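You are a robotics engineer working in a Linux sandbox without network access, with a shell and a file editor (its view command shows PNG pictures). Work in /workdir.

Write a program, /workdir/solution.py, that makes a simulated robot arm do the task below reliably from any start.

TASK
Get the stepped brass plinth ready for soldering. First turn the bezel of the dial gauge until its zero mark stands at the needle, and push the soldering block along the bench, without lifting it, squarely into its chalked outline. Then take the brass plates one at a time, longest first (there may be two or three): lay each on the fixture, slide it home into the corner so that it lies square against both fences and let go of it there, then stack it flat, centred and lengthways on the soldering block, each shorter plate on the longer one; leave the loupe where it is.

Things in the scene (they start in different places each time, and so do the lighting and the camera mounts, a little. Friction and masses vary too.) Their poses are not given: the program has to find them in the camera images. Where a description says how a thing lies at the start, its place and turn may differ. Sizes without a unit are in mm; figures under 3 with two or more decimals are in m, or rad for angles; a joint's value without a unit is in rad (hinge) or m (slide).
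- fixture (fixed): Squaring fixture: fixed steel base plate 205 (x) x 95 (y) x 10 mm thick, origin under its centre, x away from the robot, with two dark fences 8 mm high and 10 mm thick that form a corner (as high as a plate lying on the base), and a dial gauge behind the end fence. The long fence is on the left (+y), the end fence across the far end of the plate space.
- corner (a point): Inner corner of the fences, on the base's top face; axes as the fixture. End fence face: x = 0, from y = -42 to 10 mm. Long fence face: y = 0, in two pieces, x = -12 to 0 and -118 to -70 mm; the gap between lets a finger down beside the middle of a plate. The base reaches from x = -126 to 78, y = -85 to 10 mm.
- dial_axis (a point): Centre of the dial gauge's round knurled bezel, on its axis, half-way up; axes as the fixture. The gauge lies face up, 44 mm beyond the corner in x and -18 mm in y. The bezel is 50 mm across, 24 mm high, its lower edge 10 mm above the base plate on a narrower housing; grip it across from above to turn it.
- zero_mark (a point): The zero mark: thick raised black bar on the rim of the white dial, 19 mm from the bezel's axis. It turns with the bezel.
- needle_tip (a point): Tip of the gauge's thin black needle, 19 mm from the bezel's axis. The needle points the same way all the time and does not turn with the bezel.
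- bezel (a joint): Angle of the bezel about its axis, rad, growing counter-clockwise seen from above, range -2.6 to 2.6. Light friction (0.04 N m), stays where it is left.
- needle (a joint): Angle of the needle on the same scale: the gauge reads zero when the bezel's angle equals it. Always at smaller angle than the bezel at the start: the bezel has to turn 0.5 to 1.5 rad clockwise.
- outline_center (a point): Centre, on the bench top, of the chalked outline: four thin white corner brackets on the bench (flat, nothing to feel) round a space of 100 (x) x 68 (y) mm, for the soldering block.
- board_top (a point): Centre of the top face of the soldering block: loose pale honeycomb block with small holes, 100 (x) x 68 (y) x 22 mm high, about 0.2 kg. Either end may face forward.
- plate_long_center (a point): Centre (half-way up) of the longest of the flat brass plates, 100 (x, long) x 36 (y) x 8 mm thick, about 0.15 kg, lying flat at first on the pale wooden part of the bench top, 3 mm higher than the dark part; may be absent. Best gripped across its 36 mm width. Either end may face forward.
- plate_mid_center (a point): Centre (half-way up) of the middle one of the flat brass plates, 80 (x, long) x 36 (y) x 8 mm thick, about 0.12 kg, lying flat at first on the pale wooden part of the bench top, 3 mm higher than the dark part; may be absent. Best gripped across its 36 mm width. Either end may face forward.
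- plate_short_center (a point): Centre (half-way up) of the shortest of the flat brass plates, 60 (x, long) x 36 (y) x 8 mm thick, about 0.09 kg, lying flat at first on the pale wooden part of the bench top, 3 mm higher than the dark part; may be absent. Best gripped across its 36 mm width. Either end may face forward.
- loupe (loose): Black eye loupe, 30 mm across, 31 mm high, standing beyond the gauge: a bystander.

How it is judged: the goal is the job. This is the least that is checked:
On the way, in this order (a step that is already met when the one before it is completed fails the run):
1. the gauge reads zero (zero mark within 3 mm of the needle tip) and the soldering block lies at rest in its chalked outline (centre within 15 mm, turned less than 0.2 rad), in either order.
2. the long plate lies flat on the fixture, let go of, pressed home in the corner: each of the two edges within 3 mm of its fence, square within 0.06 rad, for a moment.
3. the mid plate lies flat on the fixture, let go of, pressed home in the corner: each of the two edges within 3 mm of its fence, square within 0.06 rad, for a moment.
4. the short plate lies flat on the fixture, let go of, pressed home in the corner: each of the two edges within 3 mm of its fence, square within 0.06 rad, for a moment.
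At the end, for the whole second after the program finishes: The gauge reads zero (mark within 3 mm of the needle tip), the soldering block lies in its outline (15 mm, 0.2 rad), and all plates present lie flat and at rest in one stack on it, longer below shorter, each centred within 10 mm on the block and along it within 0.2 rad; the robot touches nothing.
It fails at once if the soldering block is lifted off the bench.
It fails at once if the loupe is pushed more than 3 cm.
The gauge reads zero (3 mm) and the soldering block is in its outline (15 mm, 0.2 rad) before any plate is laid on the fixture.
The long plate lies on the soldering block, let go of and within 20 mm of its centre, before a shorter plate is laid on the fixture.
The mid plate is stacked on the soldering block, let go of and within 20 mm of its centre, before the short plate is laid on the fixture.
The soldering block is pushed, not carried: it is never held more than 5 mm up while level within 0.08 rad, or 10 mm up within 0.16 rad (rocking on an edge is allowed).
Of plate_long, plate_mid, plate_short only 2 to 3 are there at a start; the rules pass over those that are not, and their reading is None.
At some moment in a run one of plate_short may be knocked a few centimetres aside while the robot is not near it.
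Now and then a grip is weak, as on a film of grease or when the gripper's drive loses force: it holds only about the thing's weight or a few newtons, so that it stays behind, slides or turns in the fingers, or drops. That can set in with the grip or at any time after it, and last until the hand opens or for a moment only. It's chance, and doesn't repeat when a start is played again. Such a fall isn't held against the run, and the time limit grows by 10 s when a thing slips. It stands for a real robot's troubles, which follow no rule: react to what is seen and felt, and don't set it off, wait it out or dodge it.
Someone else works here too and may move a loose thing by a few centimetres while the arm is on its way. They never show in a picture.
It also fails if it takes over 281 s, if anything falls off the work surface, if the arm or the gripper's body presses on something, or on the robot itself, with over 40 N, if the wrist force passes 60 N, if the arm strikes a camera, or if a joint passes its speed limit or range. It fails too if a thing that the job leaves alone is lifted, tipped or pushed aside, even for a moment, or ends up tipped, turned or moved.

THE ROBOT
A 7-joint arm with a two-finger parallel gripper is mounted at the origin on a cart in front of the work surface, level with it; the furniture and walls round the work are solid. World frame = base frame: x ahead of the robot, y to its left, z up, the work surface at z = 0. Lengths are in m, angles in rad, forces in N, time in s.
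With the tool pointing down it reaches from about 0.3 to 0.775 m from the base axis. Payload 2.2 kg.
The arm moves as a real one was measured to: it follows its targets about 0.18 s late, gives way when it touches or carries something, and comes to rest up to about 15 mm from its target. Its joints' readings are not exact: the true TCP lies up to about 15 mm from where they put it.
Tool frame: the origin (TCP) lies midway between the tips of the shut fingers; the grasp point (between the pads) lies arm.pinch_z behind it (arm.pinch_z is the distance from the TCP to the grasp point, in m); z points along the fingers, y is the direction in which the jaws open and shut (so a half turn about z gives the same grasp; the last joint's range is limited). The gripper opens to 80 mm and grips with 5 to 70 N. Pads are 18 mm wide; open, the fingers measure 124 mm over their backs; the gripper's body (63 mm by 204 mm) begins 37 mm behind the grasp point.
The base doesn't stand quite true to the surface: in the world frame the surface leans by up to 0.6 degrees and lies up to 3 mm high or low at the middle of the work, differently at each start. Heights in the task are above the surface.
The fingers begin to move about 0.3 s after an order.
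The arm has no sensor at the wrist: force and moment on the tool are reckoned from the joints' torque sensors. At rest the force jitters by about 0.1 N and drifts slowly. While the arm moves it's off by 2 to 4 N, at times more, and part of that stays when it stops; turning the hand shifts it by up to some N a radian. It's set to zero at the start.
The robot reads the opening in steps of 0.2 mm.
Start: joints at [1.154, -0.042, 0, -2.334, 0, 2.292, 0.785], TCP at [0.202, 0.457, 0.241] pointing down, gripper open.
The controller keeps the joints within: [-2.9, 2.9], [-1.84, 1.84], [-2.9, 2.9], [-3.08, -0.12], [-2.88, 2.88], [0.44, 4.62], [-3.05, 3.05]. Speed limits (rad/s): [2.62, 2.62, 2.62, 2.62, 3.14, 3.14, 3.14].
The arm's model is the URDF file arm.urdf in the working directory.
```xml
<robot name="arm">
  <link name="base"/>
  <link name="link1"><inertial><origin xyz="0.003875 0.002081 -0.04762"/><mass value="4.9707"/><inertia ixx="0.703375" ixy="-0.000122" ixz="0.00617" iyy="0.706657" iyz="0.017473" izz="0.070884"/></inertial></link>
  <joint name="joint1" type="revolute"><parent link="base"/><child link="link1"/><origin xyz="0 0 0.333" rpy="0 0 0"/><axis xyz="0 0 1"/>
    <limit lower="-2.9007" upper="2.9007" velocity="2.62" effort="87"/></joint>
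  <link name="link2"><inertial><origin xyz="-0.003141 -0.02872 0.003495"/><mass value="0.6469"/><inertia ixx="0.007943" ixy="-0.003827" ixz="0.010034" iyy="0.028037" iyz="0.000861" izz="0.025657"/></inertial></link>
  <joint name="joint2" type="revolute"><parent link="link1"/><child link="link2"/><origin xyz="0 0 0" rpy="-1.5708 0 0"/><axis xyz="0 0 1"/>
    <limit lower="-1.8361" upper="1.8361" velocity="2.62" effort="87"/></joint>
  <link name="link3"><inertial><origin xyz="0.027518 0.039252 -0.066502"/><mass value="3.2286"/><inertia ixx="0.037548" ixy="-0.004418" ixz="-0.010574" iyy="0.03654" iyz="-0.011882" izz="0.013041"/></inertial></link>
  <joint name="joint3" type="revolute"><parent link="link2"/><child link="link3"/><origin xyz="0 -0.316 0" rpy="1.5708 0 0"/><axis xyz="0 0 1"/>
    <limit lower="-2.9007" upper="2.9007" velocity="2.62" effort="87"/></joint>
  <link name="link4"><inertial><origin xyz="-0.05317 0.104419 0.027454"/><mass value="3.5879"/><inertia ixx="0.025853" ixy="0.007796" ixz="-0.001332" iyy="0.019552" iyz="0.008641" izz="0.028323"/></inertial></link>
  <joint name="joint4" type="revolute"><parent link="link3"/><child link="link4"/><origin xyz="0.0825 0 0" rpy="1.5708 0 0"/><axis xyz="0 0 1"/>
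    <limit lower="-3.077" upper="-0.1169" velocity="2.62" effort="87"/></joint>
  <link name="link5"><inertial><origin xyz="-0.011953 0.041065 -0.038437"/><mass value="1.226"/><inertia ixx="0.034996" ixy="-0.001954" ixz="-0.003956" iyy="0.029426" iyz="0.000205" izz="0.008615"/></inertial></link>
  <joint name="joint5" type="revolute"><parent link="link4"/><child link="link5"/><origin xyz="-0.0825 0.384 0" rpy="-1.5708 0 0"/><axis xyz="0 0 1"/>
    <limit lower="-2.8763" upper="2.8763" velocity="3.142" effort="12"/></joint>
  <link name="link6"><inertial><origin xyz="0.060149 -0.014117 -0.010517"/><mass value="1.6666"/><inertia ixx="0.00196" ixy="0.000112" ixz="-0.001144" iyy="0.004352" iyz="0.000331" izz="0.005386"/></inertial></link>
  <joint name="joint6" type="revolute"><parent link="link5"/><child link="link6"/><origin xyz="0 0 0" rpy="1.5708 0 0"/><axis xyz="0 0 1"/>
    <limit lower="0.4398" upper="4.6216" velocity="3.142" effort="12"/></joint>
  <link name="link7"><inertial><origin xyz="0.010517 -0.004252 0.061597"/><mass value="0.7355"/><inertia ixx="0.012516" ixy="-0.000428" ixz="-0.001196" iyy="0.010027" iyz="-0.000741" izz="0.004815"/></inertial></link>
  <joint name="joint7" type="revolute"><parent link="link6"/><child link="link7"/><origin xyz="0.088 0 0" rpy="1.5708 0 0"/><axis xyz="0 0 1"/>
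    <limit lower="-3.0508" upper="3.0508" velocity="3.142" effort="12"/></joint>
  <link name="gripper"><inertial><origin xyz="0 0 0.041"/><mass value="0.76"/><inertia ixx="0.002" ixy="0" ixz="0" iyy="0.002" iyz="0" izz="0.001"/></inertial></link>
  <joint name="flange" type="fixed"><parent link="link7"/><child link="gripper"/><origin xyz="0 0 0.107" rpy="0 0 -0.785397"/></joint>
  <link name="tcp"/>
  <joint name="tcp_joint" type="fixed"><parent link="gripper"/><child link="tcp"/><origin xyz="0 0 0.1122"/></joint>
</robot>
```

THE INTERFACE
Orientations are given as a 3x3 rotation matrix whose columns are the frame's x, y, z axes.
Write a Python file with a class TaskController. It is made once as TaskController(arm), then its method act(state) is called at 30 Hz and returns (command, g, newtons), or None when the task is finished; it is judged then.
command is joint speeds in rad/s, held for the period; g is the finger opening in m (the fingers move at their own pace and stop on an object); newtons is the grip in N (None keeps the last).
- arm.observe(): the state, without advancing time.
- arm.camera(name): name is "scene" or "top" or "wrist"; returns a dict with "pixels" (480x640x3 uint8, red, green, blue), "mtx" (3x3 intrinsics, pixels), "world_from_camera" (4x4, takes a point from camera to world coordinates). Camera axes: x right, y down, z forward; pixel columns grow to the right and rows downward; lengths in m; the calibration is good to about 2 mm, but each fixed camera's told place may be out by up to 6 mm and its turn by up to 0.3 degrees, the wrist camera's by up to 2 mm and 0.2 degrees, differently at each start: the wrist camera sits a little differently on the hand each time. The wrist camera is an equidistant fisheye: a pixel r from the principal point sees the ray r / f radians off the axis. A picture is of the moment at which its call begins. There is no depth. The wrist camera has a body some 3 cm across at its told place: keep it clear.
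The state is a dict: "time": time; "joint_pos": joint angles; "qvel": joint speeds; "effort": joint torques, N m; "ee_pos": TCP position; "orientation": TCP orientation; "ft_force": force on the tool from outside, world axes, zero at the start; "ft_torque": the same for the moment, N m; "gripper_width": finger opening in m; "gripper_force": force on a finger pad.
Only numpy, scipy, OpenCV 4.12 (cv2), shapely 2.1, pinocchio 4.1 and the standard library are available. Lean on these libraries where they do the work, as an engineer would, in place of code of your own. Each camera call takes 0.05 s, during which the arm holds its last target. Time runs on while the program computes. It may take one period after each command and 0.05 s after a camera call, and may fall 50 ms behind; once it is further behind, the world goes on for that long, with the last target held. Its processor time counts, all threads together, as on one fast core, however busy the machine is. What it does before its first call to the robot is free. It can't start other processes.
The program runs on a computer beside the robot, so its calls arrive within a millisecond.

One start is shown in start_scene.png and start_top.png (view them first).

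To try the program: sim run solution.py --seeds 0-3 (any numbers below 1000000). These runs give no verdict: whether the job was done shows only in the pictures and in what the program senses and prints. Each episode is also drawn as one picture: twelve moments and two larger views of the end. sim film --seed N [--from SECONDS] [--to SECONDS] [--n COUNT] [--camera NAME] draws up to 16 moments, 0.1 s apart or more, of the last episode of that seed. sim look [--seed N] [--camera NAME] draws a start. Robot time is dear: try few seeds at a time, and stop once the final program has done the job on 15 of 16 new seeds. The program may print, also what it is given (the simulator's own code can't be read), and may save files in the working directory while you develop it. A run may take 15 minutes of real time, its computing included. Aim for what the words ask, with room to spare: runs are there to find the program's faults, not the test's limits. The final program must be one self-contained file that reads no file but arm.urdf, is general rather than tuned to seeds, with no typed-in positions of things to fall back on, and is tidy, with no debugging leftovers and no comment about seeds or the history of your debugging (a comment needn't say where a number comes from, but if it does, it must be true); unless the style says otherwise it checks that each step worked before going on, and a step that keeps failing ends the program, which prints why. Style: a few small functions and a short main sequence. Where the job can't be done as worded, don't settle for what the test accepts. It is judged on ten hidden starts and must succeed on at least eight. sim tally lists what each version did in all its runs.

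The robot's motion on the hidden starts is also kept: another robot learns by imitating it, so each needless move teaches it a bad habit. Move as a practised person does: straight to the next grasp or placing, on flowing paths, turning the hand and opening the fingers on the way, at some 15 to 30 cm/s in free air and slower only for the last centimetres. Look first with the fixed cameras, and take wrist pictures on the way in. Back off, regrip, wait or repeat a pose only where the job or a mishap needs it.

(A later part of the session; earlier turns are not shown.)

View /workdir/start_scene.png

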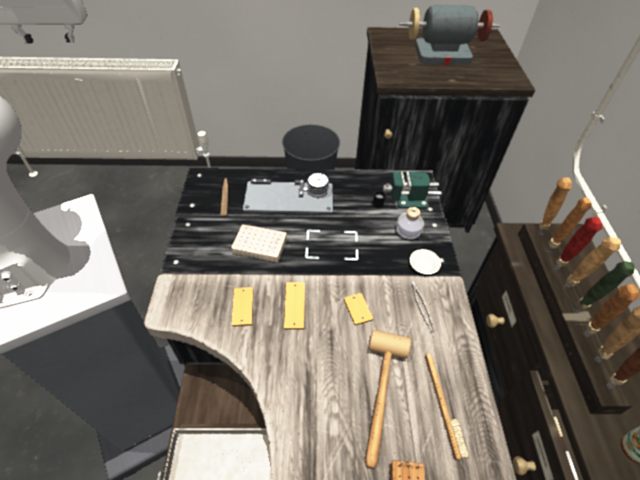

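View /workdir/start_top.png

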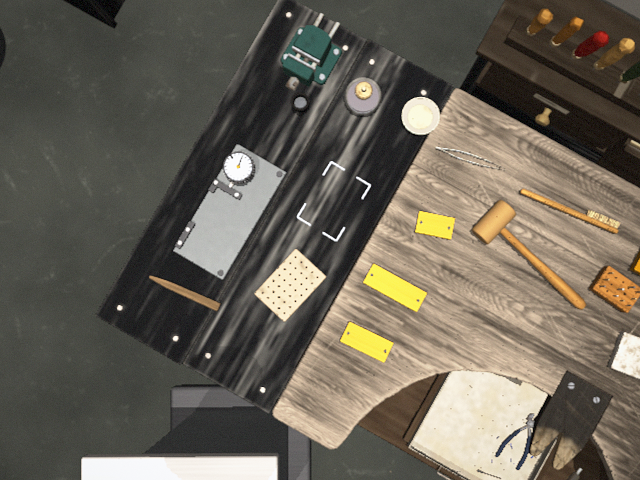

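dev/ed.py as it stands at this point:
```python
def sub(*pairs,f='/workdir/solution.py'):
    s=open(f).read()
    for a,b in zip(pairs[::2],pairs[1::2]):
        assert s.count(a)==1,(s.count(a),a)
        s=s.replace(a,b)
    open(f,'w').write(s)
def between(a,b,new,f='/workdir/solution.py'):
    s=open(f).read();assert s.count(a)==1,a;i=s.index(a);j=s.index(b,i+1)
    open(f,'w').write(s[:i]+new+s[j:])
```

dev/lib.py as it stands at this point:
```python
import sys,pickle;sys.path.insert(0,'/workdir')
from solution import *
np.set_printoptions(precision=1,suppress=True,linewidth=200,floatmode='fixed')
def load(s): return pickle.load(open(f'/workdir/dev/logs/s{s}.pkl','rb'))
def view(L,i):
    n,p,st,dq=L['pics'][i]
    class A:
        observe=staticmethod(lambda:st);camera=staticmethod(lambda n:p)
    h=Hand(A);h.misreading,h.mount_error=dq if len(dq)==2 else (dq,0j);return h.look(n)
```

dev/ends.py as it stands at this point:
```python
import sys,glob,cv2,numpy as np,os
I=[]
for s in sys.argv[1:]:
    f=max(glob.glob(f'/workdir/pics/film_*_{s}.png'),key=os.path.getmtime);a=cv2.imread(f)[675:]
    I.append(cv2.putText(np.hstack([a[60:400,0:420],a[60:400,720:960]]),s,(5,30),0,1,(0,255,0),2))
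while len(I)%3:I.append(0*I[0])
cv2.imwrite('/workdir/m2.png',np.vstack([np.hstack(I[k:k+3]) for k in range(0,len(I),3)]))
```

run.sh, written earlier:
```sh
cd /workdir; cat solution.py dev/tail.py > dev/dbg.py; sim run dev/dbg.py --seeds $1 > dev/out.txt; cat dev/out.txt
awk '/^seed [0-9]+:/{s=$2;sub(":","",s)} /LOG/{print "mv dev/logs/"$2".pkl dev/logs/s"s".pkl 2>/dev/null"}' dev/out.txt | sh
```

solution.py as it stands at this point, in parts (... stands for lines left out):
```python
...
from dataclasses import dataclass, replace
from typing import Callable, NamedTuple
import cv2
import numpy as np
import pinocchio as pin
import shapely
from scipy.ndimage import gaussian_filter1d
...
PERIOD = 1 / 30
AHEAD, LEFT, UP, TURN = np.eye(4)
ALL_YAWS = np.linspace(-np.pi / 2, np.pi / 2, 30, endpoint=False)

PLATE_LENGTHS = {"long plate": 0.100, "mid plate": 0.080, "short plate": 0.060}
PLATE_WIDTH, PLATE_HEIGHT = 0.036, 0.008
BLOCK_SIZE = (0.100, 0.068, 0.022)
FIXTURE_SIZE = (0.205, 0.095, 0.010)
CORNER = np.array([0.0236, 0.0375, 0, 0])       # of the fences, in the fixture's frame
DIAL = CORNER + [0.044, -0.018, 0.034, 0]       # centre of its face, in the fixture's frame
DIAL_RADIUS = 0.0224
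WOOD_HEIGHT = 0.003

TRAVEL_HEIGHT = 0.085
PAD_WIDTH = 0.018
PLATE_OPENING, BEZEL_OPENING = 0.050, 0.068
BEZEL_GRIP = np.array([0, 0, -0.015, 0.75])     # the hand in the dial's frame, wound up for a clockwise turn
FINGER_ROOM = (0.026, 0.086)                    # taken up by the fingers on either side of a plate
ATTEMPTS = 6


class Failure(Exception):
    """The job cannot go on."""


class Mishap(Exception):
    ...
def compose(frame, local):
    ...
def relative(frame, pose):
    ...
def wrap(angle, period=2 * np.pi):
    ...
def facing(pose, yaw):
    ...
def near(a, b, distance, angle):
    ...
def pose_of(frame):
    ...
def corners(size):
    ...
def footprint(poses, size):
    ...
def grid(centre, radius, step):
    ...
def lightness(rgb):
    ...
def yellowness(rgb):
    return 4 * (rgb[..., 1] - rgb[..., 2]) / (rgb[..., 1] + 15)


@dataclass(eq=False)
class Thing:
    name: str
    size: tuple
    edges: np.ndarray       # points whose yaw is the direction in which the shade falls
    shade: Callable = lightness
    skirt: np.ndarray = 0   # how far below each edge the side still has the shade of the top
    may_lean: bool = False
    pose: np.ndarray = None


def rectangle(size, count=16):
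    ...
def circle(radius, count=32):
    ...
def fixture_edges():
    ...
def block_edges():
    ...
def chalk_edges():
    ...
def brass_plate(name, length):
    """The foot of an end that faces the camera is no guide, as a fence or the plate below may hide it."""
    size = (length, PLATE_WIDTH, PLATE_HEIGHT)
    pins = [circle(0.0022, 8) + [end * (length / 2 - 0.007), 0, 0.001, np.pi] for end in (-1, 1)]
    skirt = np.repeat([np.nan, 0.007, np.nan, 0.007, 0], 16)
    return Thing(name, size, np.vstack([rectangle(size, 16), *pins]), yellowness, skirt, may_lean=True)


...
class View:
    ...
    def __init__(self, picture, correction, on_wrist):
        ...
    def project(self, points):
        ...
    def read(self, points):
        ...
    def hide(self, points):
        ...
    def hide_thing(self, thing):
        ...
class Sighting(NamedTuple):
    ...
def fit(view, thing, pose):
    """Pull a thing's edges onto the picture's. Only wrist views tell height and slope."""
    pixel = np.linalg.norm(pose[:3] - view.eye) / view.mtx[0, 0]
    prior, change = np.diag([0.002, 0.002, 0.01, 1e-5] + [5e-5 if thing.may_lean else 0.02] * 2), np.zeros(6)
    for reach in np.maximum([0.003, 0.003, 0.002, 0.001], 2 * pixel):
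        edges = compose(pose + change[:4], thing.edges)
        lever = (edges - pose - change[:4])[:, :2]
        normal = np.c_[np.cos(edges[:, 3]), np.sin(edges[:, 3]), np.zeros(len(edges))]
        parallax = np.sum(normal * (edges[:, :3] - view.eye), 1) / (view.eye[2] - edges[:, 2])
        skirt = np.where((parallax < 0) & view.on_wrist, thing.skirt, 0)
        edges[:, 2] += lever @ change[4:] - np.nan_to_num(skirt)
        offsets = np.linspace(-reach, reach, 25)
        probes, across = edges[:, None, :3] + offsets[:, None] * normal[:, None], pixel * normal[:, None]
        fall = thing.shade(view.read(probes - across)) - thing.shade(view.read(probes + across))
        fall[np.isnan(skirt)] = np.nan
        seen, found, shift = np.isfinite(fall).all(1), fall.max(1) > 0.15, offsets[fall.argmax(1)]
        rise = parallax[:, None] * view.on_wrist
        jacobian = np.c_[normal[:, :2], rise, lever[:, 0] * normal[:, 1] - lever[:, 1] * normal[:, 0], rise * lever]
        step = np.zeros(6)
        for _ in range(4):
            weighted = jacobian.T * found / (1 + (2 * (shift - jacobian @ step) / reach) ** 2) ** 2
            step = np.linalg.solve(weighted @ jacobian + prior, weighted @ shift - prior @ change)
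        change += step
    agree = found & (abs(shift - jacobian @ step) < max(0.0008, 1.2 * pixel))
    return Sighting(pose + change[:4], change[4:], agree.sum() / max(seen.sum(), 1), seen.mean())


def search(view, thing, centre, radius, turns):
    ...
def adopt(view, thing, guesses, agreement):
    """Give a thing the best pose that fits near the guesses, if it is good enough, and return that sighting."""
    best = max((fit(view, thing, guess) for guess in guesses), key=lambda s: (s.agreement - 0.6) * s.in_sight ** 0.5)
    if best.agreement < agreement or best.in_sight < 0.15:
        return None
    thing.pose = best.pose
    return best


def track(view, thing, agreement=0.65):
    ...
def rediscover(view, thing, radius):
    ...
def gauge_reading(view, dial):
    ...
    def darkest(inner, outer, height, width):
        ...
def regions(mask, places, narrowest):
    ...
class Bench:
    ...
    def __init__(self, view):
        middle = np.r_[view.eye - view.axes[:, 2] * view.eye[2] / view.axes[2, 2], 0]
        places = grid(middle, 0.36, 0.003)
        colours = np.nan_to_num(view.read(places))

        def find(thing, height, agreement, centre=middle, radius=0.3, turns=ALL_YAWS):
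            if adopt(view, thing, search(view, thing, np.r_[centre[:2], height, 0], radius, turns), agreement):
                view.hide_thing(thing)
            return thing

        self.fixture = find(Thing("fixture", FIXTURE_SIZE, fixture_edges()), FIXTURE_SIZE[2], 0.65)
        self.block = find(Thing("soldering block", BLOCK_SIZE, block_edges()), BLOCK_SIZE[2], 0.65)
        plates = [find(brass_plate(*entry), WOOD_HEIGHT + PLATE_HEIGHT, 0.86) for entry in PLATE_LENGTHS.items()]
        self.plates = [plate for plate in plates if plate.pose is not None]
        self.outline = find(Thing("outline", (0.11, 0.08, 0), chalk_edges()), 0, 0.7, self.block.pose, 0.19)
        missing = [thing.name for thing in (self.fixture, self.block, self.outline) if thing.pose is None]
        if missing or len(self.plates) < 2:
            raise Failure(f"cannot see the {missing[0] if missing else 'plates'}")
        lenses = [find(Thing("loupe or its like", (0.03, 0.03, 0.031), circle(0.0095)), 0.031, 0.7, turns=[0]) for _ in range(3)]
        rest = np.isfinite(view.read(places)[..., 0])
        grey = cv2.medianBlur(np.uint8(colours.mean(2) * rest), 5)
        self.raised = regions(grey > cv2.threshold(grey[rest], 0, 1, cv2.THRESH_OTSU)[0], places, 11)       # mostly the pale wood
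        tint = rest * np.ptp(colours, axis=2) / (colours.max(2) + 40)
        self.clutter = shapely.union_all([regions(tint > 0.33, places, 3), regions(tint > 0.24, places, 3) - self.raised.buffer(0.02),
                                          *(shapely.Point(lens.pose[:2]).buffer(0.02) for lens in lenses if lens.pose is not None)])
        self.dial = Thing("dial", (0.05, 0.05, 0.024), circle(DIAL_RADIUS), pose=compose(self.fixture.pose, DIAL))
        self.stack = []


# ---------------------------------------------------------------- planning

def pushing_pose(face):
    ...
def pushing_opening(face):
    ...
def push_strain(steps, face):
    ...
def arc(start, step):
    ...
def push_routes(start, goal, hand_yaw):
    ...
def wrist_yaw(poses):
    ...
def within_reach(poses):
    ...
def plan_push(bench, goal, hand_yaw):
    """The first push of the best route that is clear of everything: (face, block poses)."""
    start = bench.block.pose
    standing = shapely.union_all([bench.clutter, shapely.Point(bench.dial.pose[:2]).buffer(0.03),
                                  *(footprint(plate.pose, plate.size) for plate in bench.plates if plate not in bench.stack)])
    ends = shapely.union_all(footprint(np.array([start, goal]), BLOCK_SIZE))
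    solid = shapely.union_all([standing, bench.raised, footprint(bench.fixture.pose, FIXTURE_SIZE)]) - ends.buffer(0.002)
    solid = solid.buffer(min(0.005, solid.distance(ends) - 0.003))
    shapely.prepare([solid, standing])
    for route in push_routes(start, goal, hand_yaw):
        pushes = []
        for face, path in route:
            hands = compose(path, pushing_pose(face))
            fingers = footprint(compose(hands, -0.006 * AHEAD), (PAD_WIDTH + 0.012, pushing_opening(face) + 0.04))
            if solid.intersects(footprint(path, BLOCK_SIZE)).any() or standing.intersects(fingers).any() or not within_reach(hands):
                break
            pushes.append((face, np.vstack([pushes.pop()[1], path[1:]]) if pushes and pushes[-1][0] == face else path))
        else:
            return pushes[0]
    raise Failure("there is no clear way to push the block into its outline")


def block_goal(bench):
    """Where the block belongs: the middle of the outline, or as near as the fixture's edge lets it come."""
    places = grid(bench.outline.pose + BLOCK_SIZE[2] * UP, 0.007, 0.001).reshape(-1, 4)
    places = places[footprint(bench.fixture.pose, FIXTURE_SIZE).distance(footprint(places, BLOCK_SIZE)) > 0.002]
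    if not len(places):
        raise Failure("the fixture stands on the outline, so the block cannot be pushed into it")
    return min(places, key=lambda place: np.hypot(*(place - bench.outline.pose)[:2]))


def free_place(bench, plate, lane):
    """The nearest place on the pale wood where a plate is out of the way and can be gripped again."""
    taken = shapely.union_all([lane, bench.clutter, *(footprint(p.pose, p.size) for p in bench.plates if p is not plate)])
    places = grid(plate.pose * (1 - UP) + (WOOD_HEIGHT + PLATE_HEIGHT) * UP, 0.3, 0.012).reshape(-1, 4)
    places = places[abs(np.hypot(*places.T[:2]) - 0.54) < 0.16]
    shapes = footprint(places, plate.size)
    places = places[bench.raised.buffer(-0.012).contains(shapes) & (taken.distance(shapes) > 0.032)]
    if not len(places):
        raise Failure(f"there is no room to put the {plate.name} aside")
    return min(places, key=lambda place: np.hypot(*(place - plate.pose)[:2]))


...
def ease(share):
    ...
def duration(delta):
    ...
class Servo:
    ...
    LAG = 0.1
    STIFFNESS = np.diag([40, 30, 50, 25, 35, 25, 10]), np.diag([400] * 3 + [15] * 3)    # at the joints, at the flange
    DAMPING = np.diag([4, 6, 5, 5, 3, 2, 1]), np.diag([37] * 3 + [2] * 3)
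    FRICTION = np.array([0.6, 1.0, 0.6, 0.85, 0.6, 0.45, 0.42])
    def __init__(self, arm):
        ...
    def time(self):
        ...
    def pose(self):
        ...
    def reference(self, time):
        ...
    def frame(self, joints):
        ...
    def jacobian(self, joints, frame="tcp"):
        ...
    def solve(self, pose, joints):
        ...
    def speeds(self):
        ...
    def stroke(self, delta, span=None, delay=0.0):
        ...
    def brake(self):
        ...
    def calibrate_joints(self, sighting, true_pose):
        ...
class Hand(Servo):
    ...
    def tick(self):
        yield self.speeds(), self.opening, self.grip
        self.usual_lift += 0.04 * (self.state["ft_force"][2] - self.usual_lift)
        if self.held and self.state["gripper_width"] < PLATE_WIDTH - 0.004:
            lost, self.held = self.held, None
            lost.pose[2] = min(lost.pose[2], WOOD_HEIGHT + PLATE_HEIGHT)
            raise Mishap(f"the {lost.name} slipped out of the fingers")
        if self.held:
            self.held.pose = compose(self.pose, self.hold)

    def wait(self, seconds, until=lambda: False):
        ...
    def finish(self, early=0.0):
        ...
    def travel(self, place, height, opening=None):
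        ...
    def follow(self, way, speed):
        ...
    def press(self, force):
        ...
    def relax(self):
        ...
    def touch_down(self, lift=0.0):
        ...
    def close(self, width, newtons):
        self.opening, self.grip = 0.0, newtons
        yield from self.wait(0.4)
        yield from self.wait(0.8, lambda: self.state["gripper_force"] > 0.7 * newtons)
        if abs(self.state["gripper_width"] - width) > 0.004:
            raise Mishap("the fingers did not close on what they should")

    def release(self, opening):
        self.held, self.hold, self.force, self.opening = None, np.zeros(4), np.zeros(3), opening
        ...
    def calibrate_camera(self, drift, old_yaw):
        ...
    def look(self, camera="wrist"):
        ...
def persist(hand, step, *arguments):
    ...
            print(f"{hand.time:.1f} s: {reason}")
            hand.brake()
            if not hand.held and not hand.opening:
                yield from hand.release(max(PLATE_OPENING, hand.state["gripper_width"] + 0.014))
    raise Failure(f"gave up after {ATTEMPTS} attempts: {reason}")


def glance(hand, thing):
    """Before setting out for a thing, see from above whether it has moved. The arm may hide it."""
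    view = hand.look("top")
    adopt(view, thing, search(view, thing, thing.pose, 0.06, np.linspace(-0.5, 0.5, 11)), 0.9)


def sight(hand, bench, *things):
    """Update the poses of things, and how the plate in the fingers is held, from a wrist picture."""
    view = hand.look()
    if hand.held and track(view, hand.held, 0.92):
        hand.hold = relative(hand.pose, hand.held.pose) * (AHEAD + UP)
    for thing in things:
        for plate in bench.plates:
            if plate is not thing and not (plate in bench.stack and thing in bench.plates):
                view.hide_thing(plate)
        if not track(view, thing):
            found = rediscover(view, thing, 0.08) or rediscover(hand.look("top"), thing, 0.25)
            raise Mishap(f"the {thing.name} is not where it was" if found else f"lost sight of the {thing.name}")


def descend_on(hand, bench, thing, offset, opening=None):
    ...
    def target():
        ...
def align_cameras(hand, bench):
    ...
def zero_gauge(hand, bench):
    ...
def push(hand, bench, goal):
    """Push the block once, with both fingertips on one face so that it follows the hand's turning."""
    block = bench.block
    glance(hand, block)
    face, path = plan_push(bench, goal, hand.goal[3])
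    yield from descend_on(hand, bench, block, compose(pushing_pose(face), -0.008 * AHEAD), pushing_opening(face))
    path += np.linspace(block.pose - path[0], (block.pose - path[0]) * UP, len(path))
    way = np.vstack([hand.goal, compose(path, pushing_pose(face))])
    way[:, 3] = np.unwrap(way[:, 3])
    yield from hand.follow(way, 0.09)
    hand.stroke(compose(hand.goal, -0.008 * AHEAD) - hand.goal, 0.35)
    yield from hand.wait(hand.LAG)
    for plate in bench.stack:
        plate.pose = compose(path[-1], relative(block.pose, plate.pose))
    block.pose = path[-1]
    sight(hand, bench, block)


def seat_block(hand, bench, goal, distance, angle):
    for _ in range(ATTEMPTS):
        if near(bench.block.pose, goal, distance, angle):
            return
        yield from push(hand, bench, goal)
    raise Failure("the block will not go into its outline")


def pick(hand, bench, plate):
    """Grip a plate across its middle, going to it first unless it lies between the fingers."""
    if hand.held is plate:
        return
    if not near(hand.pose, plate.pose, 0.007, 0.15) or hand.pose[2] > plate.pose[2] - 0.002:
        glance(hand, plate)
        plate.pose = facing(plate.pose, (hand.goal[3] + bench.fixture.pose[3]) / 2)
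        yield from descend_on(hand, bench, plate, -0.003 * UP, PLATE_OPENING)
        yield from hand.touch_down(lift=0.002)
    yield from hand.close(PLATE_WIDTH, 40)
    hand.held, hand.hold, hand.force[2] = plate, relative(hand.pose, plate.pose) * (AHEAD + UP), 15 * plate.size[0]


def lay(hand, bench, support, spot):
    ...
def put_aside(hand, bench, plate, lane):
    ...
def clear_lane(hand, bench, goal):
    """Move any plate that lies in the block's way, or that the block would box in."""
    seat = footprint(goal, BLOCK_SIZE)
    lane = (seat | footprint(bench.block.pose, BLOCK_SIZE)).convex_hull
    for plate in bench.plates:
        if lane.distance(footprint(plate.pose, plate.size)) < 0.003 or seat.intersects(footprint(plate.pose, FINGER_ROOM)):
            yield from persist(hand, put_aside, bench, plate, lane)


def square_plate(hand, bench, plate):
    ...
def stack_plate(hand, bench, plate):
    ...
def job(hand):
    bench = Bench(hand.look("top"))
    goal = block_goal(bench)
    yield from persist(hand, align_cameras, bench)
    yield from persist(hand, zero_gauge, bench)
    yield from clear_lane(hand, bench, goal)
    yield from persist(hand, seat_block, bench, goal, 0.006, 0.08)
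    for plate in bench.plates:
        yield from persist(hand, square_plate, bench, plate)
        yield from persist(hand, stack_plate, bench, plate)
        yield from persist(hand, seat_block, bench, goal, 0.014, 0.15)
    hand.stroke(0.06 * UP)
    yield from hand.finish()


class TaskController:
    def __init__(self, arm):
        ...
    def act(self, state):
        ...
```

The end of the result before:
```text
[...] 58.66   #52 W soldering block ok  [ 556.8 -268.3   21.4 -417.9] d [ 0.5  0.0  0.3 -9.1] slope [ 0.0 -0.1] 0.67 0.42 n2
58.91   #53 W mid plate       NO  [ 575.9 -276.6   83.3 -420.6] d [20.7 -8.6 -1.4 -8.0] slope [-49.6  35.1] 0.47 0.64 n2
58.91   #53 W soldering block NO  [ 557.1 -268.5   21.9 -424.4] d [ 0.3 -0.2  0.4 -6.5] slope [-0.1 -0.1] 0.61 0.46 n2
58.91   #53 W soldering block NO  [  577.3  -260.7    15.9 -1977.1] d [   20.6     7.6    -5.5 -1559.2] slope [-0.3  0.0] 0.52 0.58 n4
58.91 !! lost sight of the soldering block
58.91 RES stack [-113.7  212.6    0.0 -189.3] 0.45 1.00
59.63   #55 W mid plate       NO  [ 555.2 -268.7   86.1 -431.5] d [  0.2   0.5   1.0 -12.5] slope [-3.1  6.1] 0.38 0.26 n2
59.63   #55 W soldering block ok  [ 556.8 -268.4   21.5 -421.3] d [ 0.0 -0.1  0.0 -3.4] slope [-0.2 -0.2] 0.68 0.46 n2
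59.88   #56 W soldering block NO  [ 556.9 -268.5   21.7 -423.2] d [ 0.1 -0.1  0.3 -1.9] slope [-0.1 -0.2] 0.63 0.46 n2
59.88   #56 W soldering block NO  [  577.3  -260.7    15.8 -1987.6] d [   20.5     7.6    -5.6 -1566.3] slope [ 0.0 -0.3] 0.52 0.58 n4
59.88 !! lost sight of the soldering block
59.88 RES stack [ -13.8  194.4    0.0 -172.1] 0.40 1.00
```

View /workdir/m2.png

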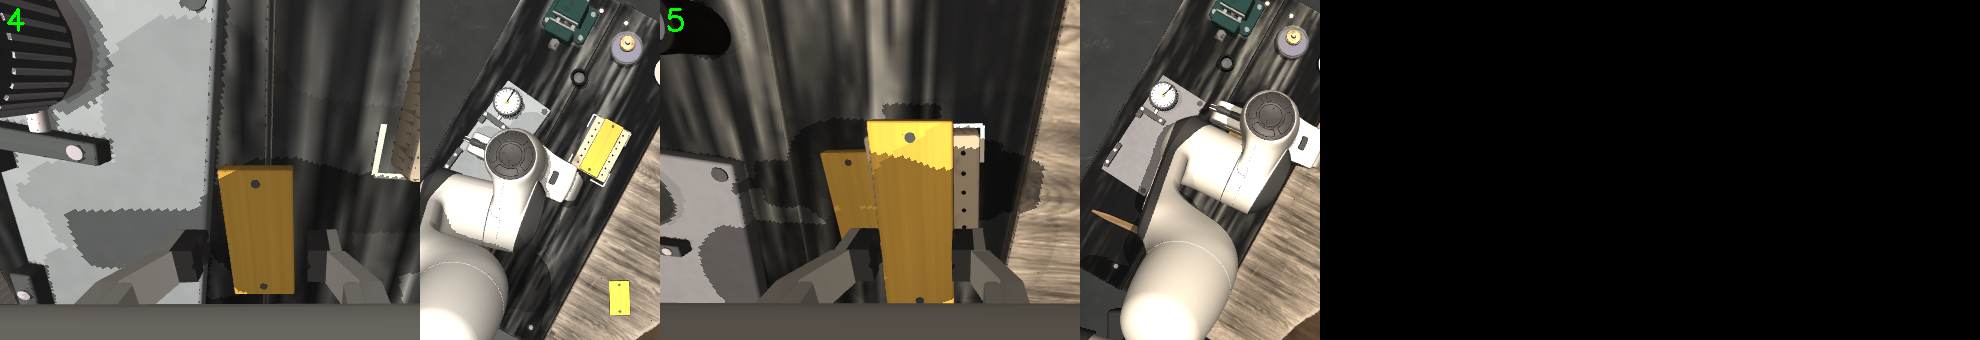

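```bash
cd /workdir/dev && python3 - <<'E'
from ed import *
sub('ATTEMPTS = 6','ATTEMPTS = 8',
'    may_lean: bool = False\n','    may_lean: bool = False\n    marks: tuple = ()       # slices of the edges that tell it from similar things\n',
'skirt, may_lean=True)','skirt, True, (slice(64, 72), slice(72, 80)))',
'    return Sighting(pose + change[:4]','    agree &= not any(seen[mark].all() and found[mark].mean() < 0.3 for mark in thing.marks)\n    return Sighting(pose + change[:4]',
'FINGER_ROOM = (0.026, 0.086)                    # taken up by the fingers on either side of a plate\n','',
'PLATE_OPENING, BEZEL_OPENING = 0.050, 0.068','PLATE_OPENING, NARROW_OPENING, BEZEL_OPENING = 0.050, 0.043, 0.068',
'def block_goal(','''def finger_room(poses, opening):
    return footprint(poses, (PAD_WIDTH + 0.004, opening + 0.028))


def nearest(places, pose, complaint):
    if not len(places):
        raise Failure(complaint)
    return places[np.hypot(*(places - pose).T[:2]).argmin()]


def surroundings(bench, plate):
    """Everything that stands too high for a finger to get down beside a plate."""
    corner = compose(bench.fixture.pose, CORNER)
    boxes = [(thing.pose, thing.size) for thing in (bench.fixture, bench.dial, bench.block, *bench.plates) if thing is not plate]
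    boxes += [(compose(corner, [x, y, 0.008, 0]), size) for x, y, *size in FENCES]
    return shapely.union_all([bench.clutter, *(footprint(pose, size) for pose, size in boxes if pose[2] > plate.pose[2] - 0.004)])


def open_place(plate, obstacles):
    """The nearest place to which a plate can be slid so that the fingers fit round it."""
    places = grid(plate.pose, 0.08, 0.004).reshape(-1, 4)
    places = places[obstacles.distance(finger_room(places, PLATE_OPENING)) > 0.004]
    here = footprint(plate.pose, plate.size)
    swept = shapely.convex_hull(shapely.union(here, footprint(places, plate.size)))
    return nearest(places[~(obstacles - here.buffer(0.003)).intersects(swept)], plate.pose, f"the {plate.name} is boxed in")


def block_goal(''',
'DIAL = CORNER','FENCES = [(0.005, -0.016, 0.010, 0.052), (-0.006, 0.005, 0.012, 0.010), (-0.094, 0.005, 0.048, 0.010)]     # centre from the corner, size\nDIAL = CORNER',
'''    if not len(places):
        raise Failure("the fixture stands on the outline, so the block cannot be pushed into it")
    return min(places, key=lambda place: np.hypot(*(place - bench.outline.pose)[:2]))
''','''    return nearest(places, bench.outline.pose, "the fixture stands on the outline, so the block cannot be pushed into it")
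''',
'''    if not len(places):
        raise Failure(f"there is no room to put the {plate.name} aside")
    return min(places, key=lambda place: np.hypot(*(place - plate.pose)[:2]))
''','''    return nearest(places, plate.pose, f"there is no room to put the {plate.name} aside")
''',
'''they should")
''','''they should")
        if self.state["gripper_force"] < 0.5 * newtons:
            raise Mishap("the grip is weak")
''',
'rediscover(view, thing, 0.08)','rediscover(view, thing, 0.12)',
'''    for plate in bench.stack:
        plate.pose = compose(path[-1], relative(block.pose, plate.pose))
''','',
'''    for thing in things:
        for plate in bench.plates:''','''    for level, plate in enumerate(bench.stack, 1):
        plate.pose = bench.block.pose + level * PLATE_HEIGHT * UP
    for thing in things:
        for plate in bench.plates:''',
'    glance(hand, block)\n','',
'    yield from clear_lane(hand, bench, goal)\n','',
'        yield from push(hand, bench, goal)\n','        glance(hand, bench.block, *bench.loose_plates)\n        yield from clear_lane(hand, bench, goal)\n        yield from push(hand, bench, goal)\n',
'        self.stack = []\n','''        self.stack = []

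    @property
    def loose_plates(self):
        return [plate for plate in self.plates if plate not in self.stack]
''','for plate in bench.plates if plate not in bench.stack)','for plate in bench.loose_plates)',
'''    for plate in bench.plates:
        if lane''','''    for plate in bench.loose_plates:
        if lane''','footprint(plate.pose, FINGER_ROOM)','finger_room(plate.pose, PLATE_OPENING)',
'''        for plate in bench.plates:
            if plate is not thing and not (plate in bench.stack and thing in bench.plates):''','''        for plate in bench.loose_plates if thing in bench.plates else bench.plates:
            if plate is not thing:''',
'''        yield from descend_on(hand, bench, plate, -0.003 * UP, PLATE_OPENING)
''','''        obstacles = surroundings(bench, plate)
        if obstacles.intersects(finger_room(plate.pose, NARROW_OPENING)):
            yield from drag(hand, bench, plate, open_place(plate, obstacles))
        tight = obstacles.intersects(finger_room(plate.pose, PLATE_OPENING))
        yield from descend_on(hand, bench, plate, -0.003 * UP, NARROW_OPENING if tight else PLATE_OPENING)
''',
'def pick(','''def drag(hand, bench, plate, place):
    """Draw a hemmed-in plate into the open with the fingertips on its top."""
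    yield from descend_on(hand, bench, plate, 0.006 * UP, 0.008)
    yield from hand.touch_down()
    hand.force[2] = -7
    hand.stroke((place - plate.pose) * (AHEAD + LEFT), 1.0, delay=0.15)
    yield from hand.finish()
    hand.force[2], plate.pose = 0, place


def pick(''',
'''            lost.pose[2] = min(lost.pose[2], WOOD_HEIGHT + PLATE_HEIGHT)
''','''            lost.pose[2], lost.astray = min(lost.pose[2], WOOD_HEIGHT + PLATE_HEIGHT), True
''',
'    pose: np.ndarray = None\n','    pose: np.ndarray = None\n    astray: bool = False    # dropped, and not seen since\n',
'    thing.pose = best.pose\n','    thing.pose, thing.astray = best.pose, False\n',
'''    if not near(hand.pose, plate.pose, 0.007, 0.15) or hand.pose[2] > plate.pose[2] - 0.002:
        glance(hand, plate)
''','''    if plate.astray:
        yield from hand.travel(plate.pose, TRAVEL_HEIGHT)
        sight(hand, bench, plate)
    if not near(hand.pose, plate.pose, 0.007, 0.15) or hand.pose[2] > plate.pose[2] - 0.002:
        glance(hand, plate)
''')
between('def glance(','def sight(','''def glance(hand, *things):
    """Before setting out, see from above whether things have moved. The arm may hide them."""
    view = hand.look("top")
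    for thing in things:
        adopt(view, thing, search(view, thing, thing.pose, 0.06, np.linspace(-0.5, 0.5, 11)), 0.9)


''')
E
cd ..; cat > dev/truth.py <<'E'
import sys;sys.path.insert(0,'dev')
from lib import *
for s in sys.argv[1:]:
    L=load(s);b=Bench(view(L,0));o=b.outline.pose;t=[e[0] for e in L['ev'] if e[1]=='RES block'][-1];r=[]
    for i,p in enumerate(L['pics']):
        if p[2]['time']>t+3 and p[0]=='wrist':
            bl=[e[6][0] for e in L['ev'] if e[1]=='see' and e[2]==i and e[4]=='soldering block' and e[5]]
            if bl:
                v=view(L,i);b.block.pose=bl[0];v.hide_thing(replace(b.block,size=(.098,.066,.02)))
                for e in L['ev']:
                    if e[1]=='see' and e[2]==i and 'plate' in e[4]: v.hide_thing(replace(brass_plate(e[4],PLATE_LENGTHS[e[4]]),pose=e[7]))
                b.outline.pose=np.r_[o[:2],bl[0][2]-.022,o[3]];k=track(v,b.outline,.5)
                if k:r.append((k.agreement*k.in_sight,relative(facing(k.pose,bl[0][3]),bl[0])*1e3,k.agreement,k.in_sight))
    print(s,'block in outline (wrist):',*(max(r,key=lambda a:a[0])[1:] if r else ['-']))
E
python3 dev/truth.py 1 8 12 21 52 4 5;  sh dev/run.sh 4-5 dev/inject.py;  python3 dev/show.py 4,5 res | grep -v '#';python3 dev/ends.py 4 5
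```

View /workdir/m2.png

```text
1 block in outline (wrist): -
8 block in outline (wrist): [-1.9  2.8 20.1  4.4] 1.0 0.4791666666666667
12 block in outline (wrist): [ -2.4   0.9  18.4 -10.2] 1.0 0.40625
21 block in outline (wrist): [-2.2  1.1 19.0 -9.5] 1.0 0.40625
52 block in outline (wrist): [ 1.9 -3.2 22.0 -7.6] 1.0 0.19791666666666666
4 block in outline (wrist): [  1.6  -3.3  22.0 -12.5] 1.0 0.19791666666666666
5 block in outline (wrist): [ 0.4 -0.4 23.2 11.5] 1.0 0.28125
seed 4: ran (24.54 s, 3.67 s of it while the program computed)
  peaks (forces smoothed over 0.04 s; joint_speed as a share of its limit): {'wrist_N': 11.24, 'joint_speed': 0.66}
  printed:
    15.7 s: the long plate slipped out of the fingers
    17.3 s: lost sight of the long plate
    17.9 s: lost sight of the long plate
    19.2 s: lost sight of the long plate
    19.7 s: lost sight of the long plate
    20.9 s: lost sight of the long plate
    21.4 s: lost sight of the long plate
    22.6 s: lost sight of the long plate
    Stopped: gave up after 8 attempts: lost sight of the long plate
    LOG 2514db4e
seed 5: ran (53.48 s, 3.65 s of it while the program computed)
  peaks (forces smoothed over 0.04 s; joint_speed as a share of its limit): {'wrist_N': 14.34, 'joint_speed': 0.72}; upsets: ['plate_short knocked at 22.8 s']
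  printed:
    17.2 s: the long plate slipped out of the fingers
    18.7 s: the long plate is not where it was
    26.4 s: the long plate slipped out of the fingers
    38.2 s: the mid plate slipped out of the fingers
    45.2 s: the mid plate slipped out of the fingers
    46.4 s: lost sight of the mid plate
    46.9 s: lost sight of the mid plate
    48.1 s: lost sight of the mid plate
    48.6 s: lost sight of the mid plate
    49.8 s: lost sight of the mid plate
    50.4 s: lost sight of the mid plate
    51.6 s: lost sight of the mid plate
    Stopped: gave up after 8 attempts: lost sight of the mid plate
    LOG 854ae4f5
seed 4 drawn, picture: /workdir/pics/film_16_4.png
seed 5 drawn, picture: /workdir/pics/film_16_5.png
2 run
== seed 4
4.33 gauge 2 0.864
6.62 gauge 3 0.026
7.20 gauge 4 0.035
10.94 RES block [ 0.8  0.6 25.2  1.0]
14.28 INJECT ('square_plate', 'long plate') 1.11
15.71 !! the long plate slipped out of the fingers
15.71 RES home [  70.4 -152.5   -7.0  760.4]
17.27 !! lost sight of the long plate
17.27 RES home [  70.4 -152.5   -7.0  760.4]
17.88 !! lost sight of the long plate
17.88 RES home [  70.4 -152.5   -7.0  760.4]
19.17 !! lost sight of the long plate
19.17 RES home [  70.4 -152.5   -7.0  760.4]
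19.70 !! lost sight of the long plate
19.70 RES home [  70.4 -152.5   -7.0  760.4]
20.91 !! lost sight of the long plate
20.91 RES home [  70.4 -152.5   -7.0  760.4]
21.45 !! lost sight of the long plate
21.45 RES home [  70.4 -152.5   -7.0  760.4]
22.63 !! lost sight of the long plate
22.63 RES home [  70.4 -152.5   -7.0  760.4]
== seed 5
4.17 gauge 2 1.161
6.72 gauge 3 0.026
7.31 gauge 4 0.026
12.50 RES block [ 2.1  1.8 21.0 -0.7]
15.87 INJECT ('square_plate', 'long plate') 0.98
17.17 !! the long plate slipped out of the fingers
17.17 RES home [ -21.5 -200.5   -7.0  976.4]
18.73 !! the long plate is not where it was
18.73 RES home [ -23.6 -239.4   -6.9 1150.3]
25.54 RES home [-1.0 -0.2 -0.6 -4.0]
26.09 INJECT ('stack_plate', 'long plate') 1.73
26.43 !! the long plate slipped out of the fingers
26.43 RES stack [ -61.1  192.3   -9.2 -181.1] 1.00 0.36
32.56 RES stack [-1.0  0.7  8.2 -1.5] 1.00 0.20
35.92 INJECT ('square_plate', 'mid plate') 1.98
38.21 !! the mid plate slipped out of the fingers
38.21 RES home [-6.4 -5.8 -7.7  6.8]
42.88 RES home [-0.7 -0.4 -1.3  1.5]
43.42 INJECT ('stack_plate', 'mid plate') 1.46
45.17 !! the mid plate slipped out of the fingers
45.17 RES stack [0.0 0.0 0.0 0.0] 0.76 0.46
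46.38 !! lost sight of the mid plate
46.38 RES stack [   91.3  -154.1    -9.6 -1439.4] 0.00 1.00
46.90 !! lost sight of the mid plate
46.90 RES stack [   91.4  -154.1    -9.6 -1437.2] 0.00 1.00
48.09 !! lost sight of the mid plate
48.09 RES stack [   91.5  -154.0    -9.6 -1428.0] 0.00 1.00
48.61 !! lost sight of the mid plate
48.61 RES stack [   91.5  -154.0    -9.6 -1430.1] 0.00 1.00
49.82 !! lost sight of the mid plate
49.82 RES stack [   91.3  -154.1    -9.6 -1431.8] 0.00 1.00
50.36 !! lost sight of the mid plate
50.36 RES stack [   91.4  -154.1    -9.6 -1430.7] 0.00 1.00
51.57 !! lost sight of the mid plate
51.57 RES stack [   91.3  -154.1    -9.6 -1431.9] 0.00 1.00
```

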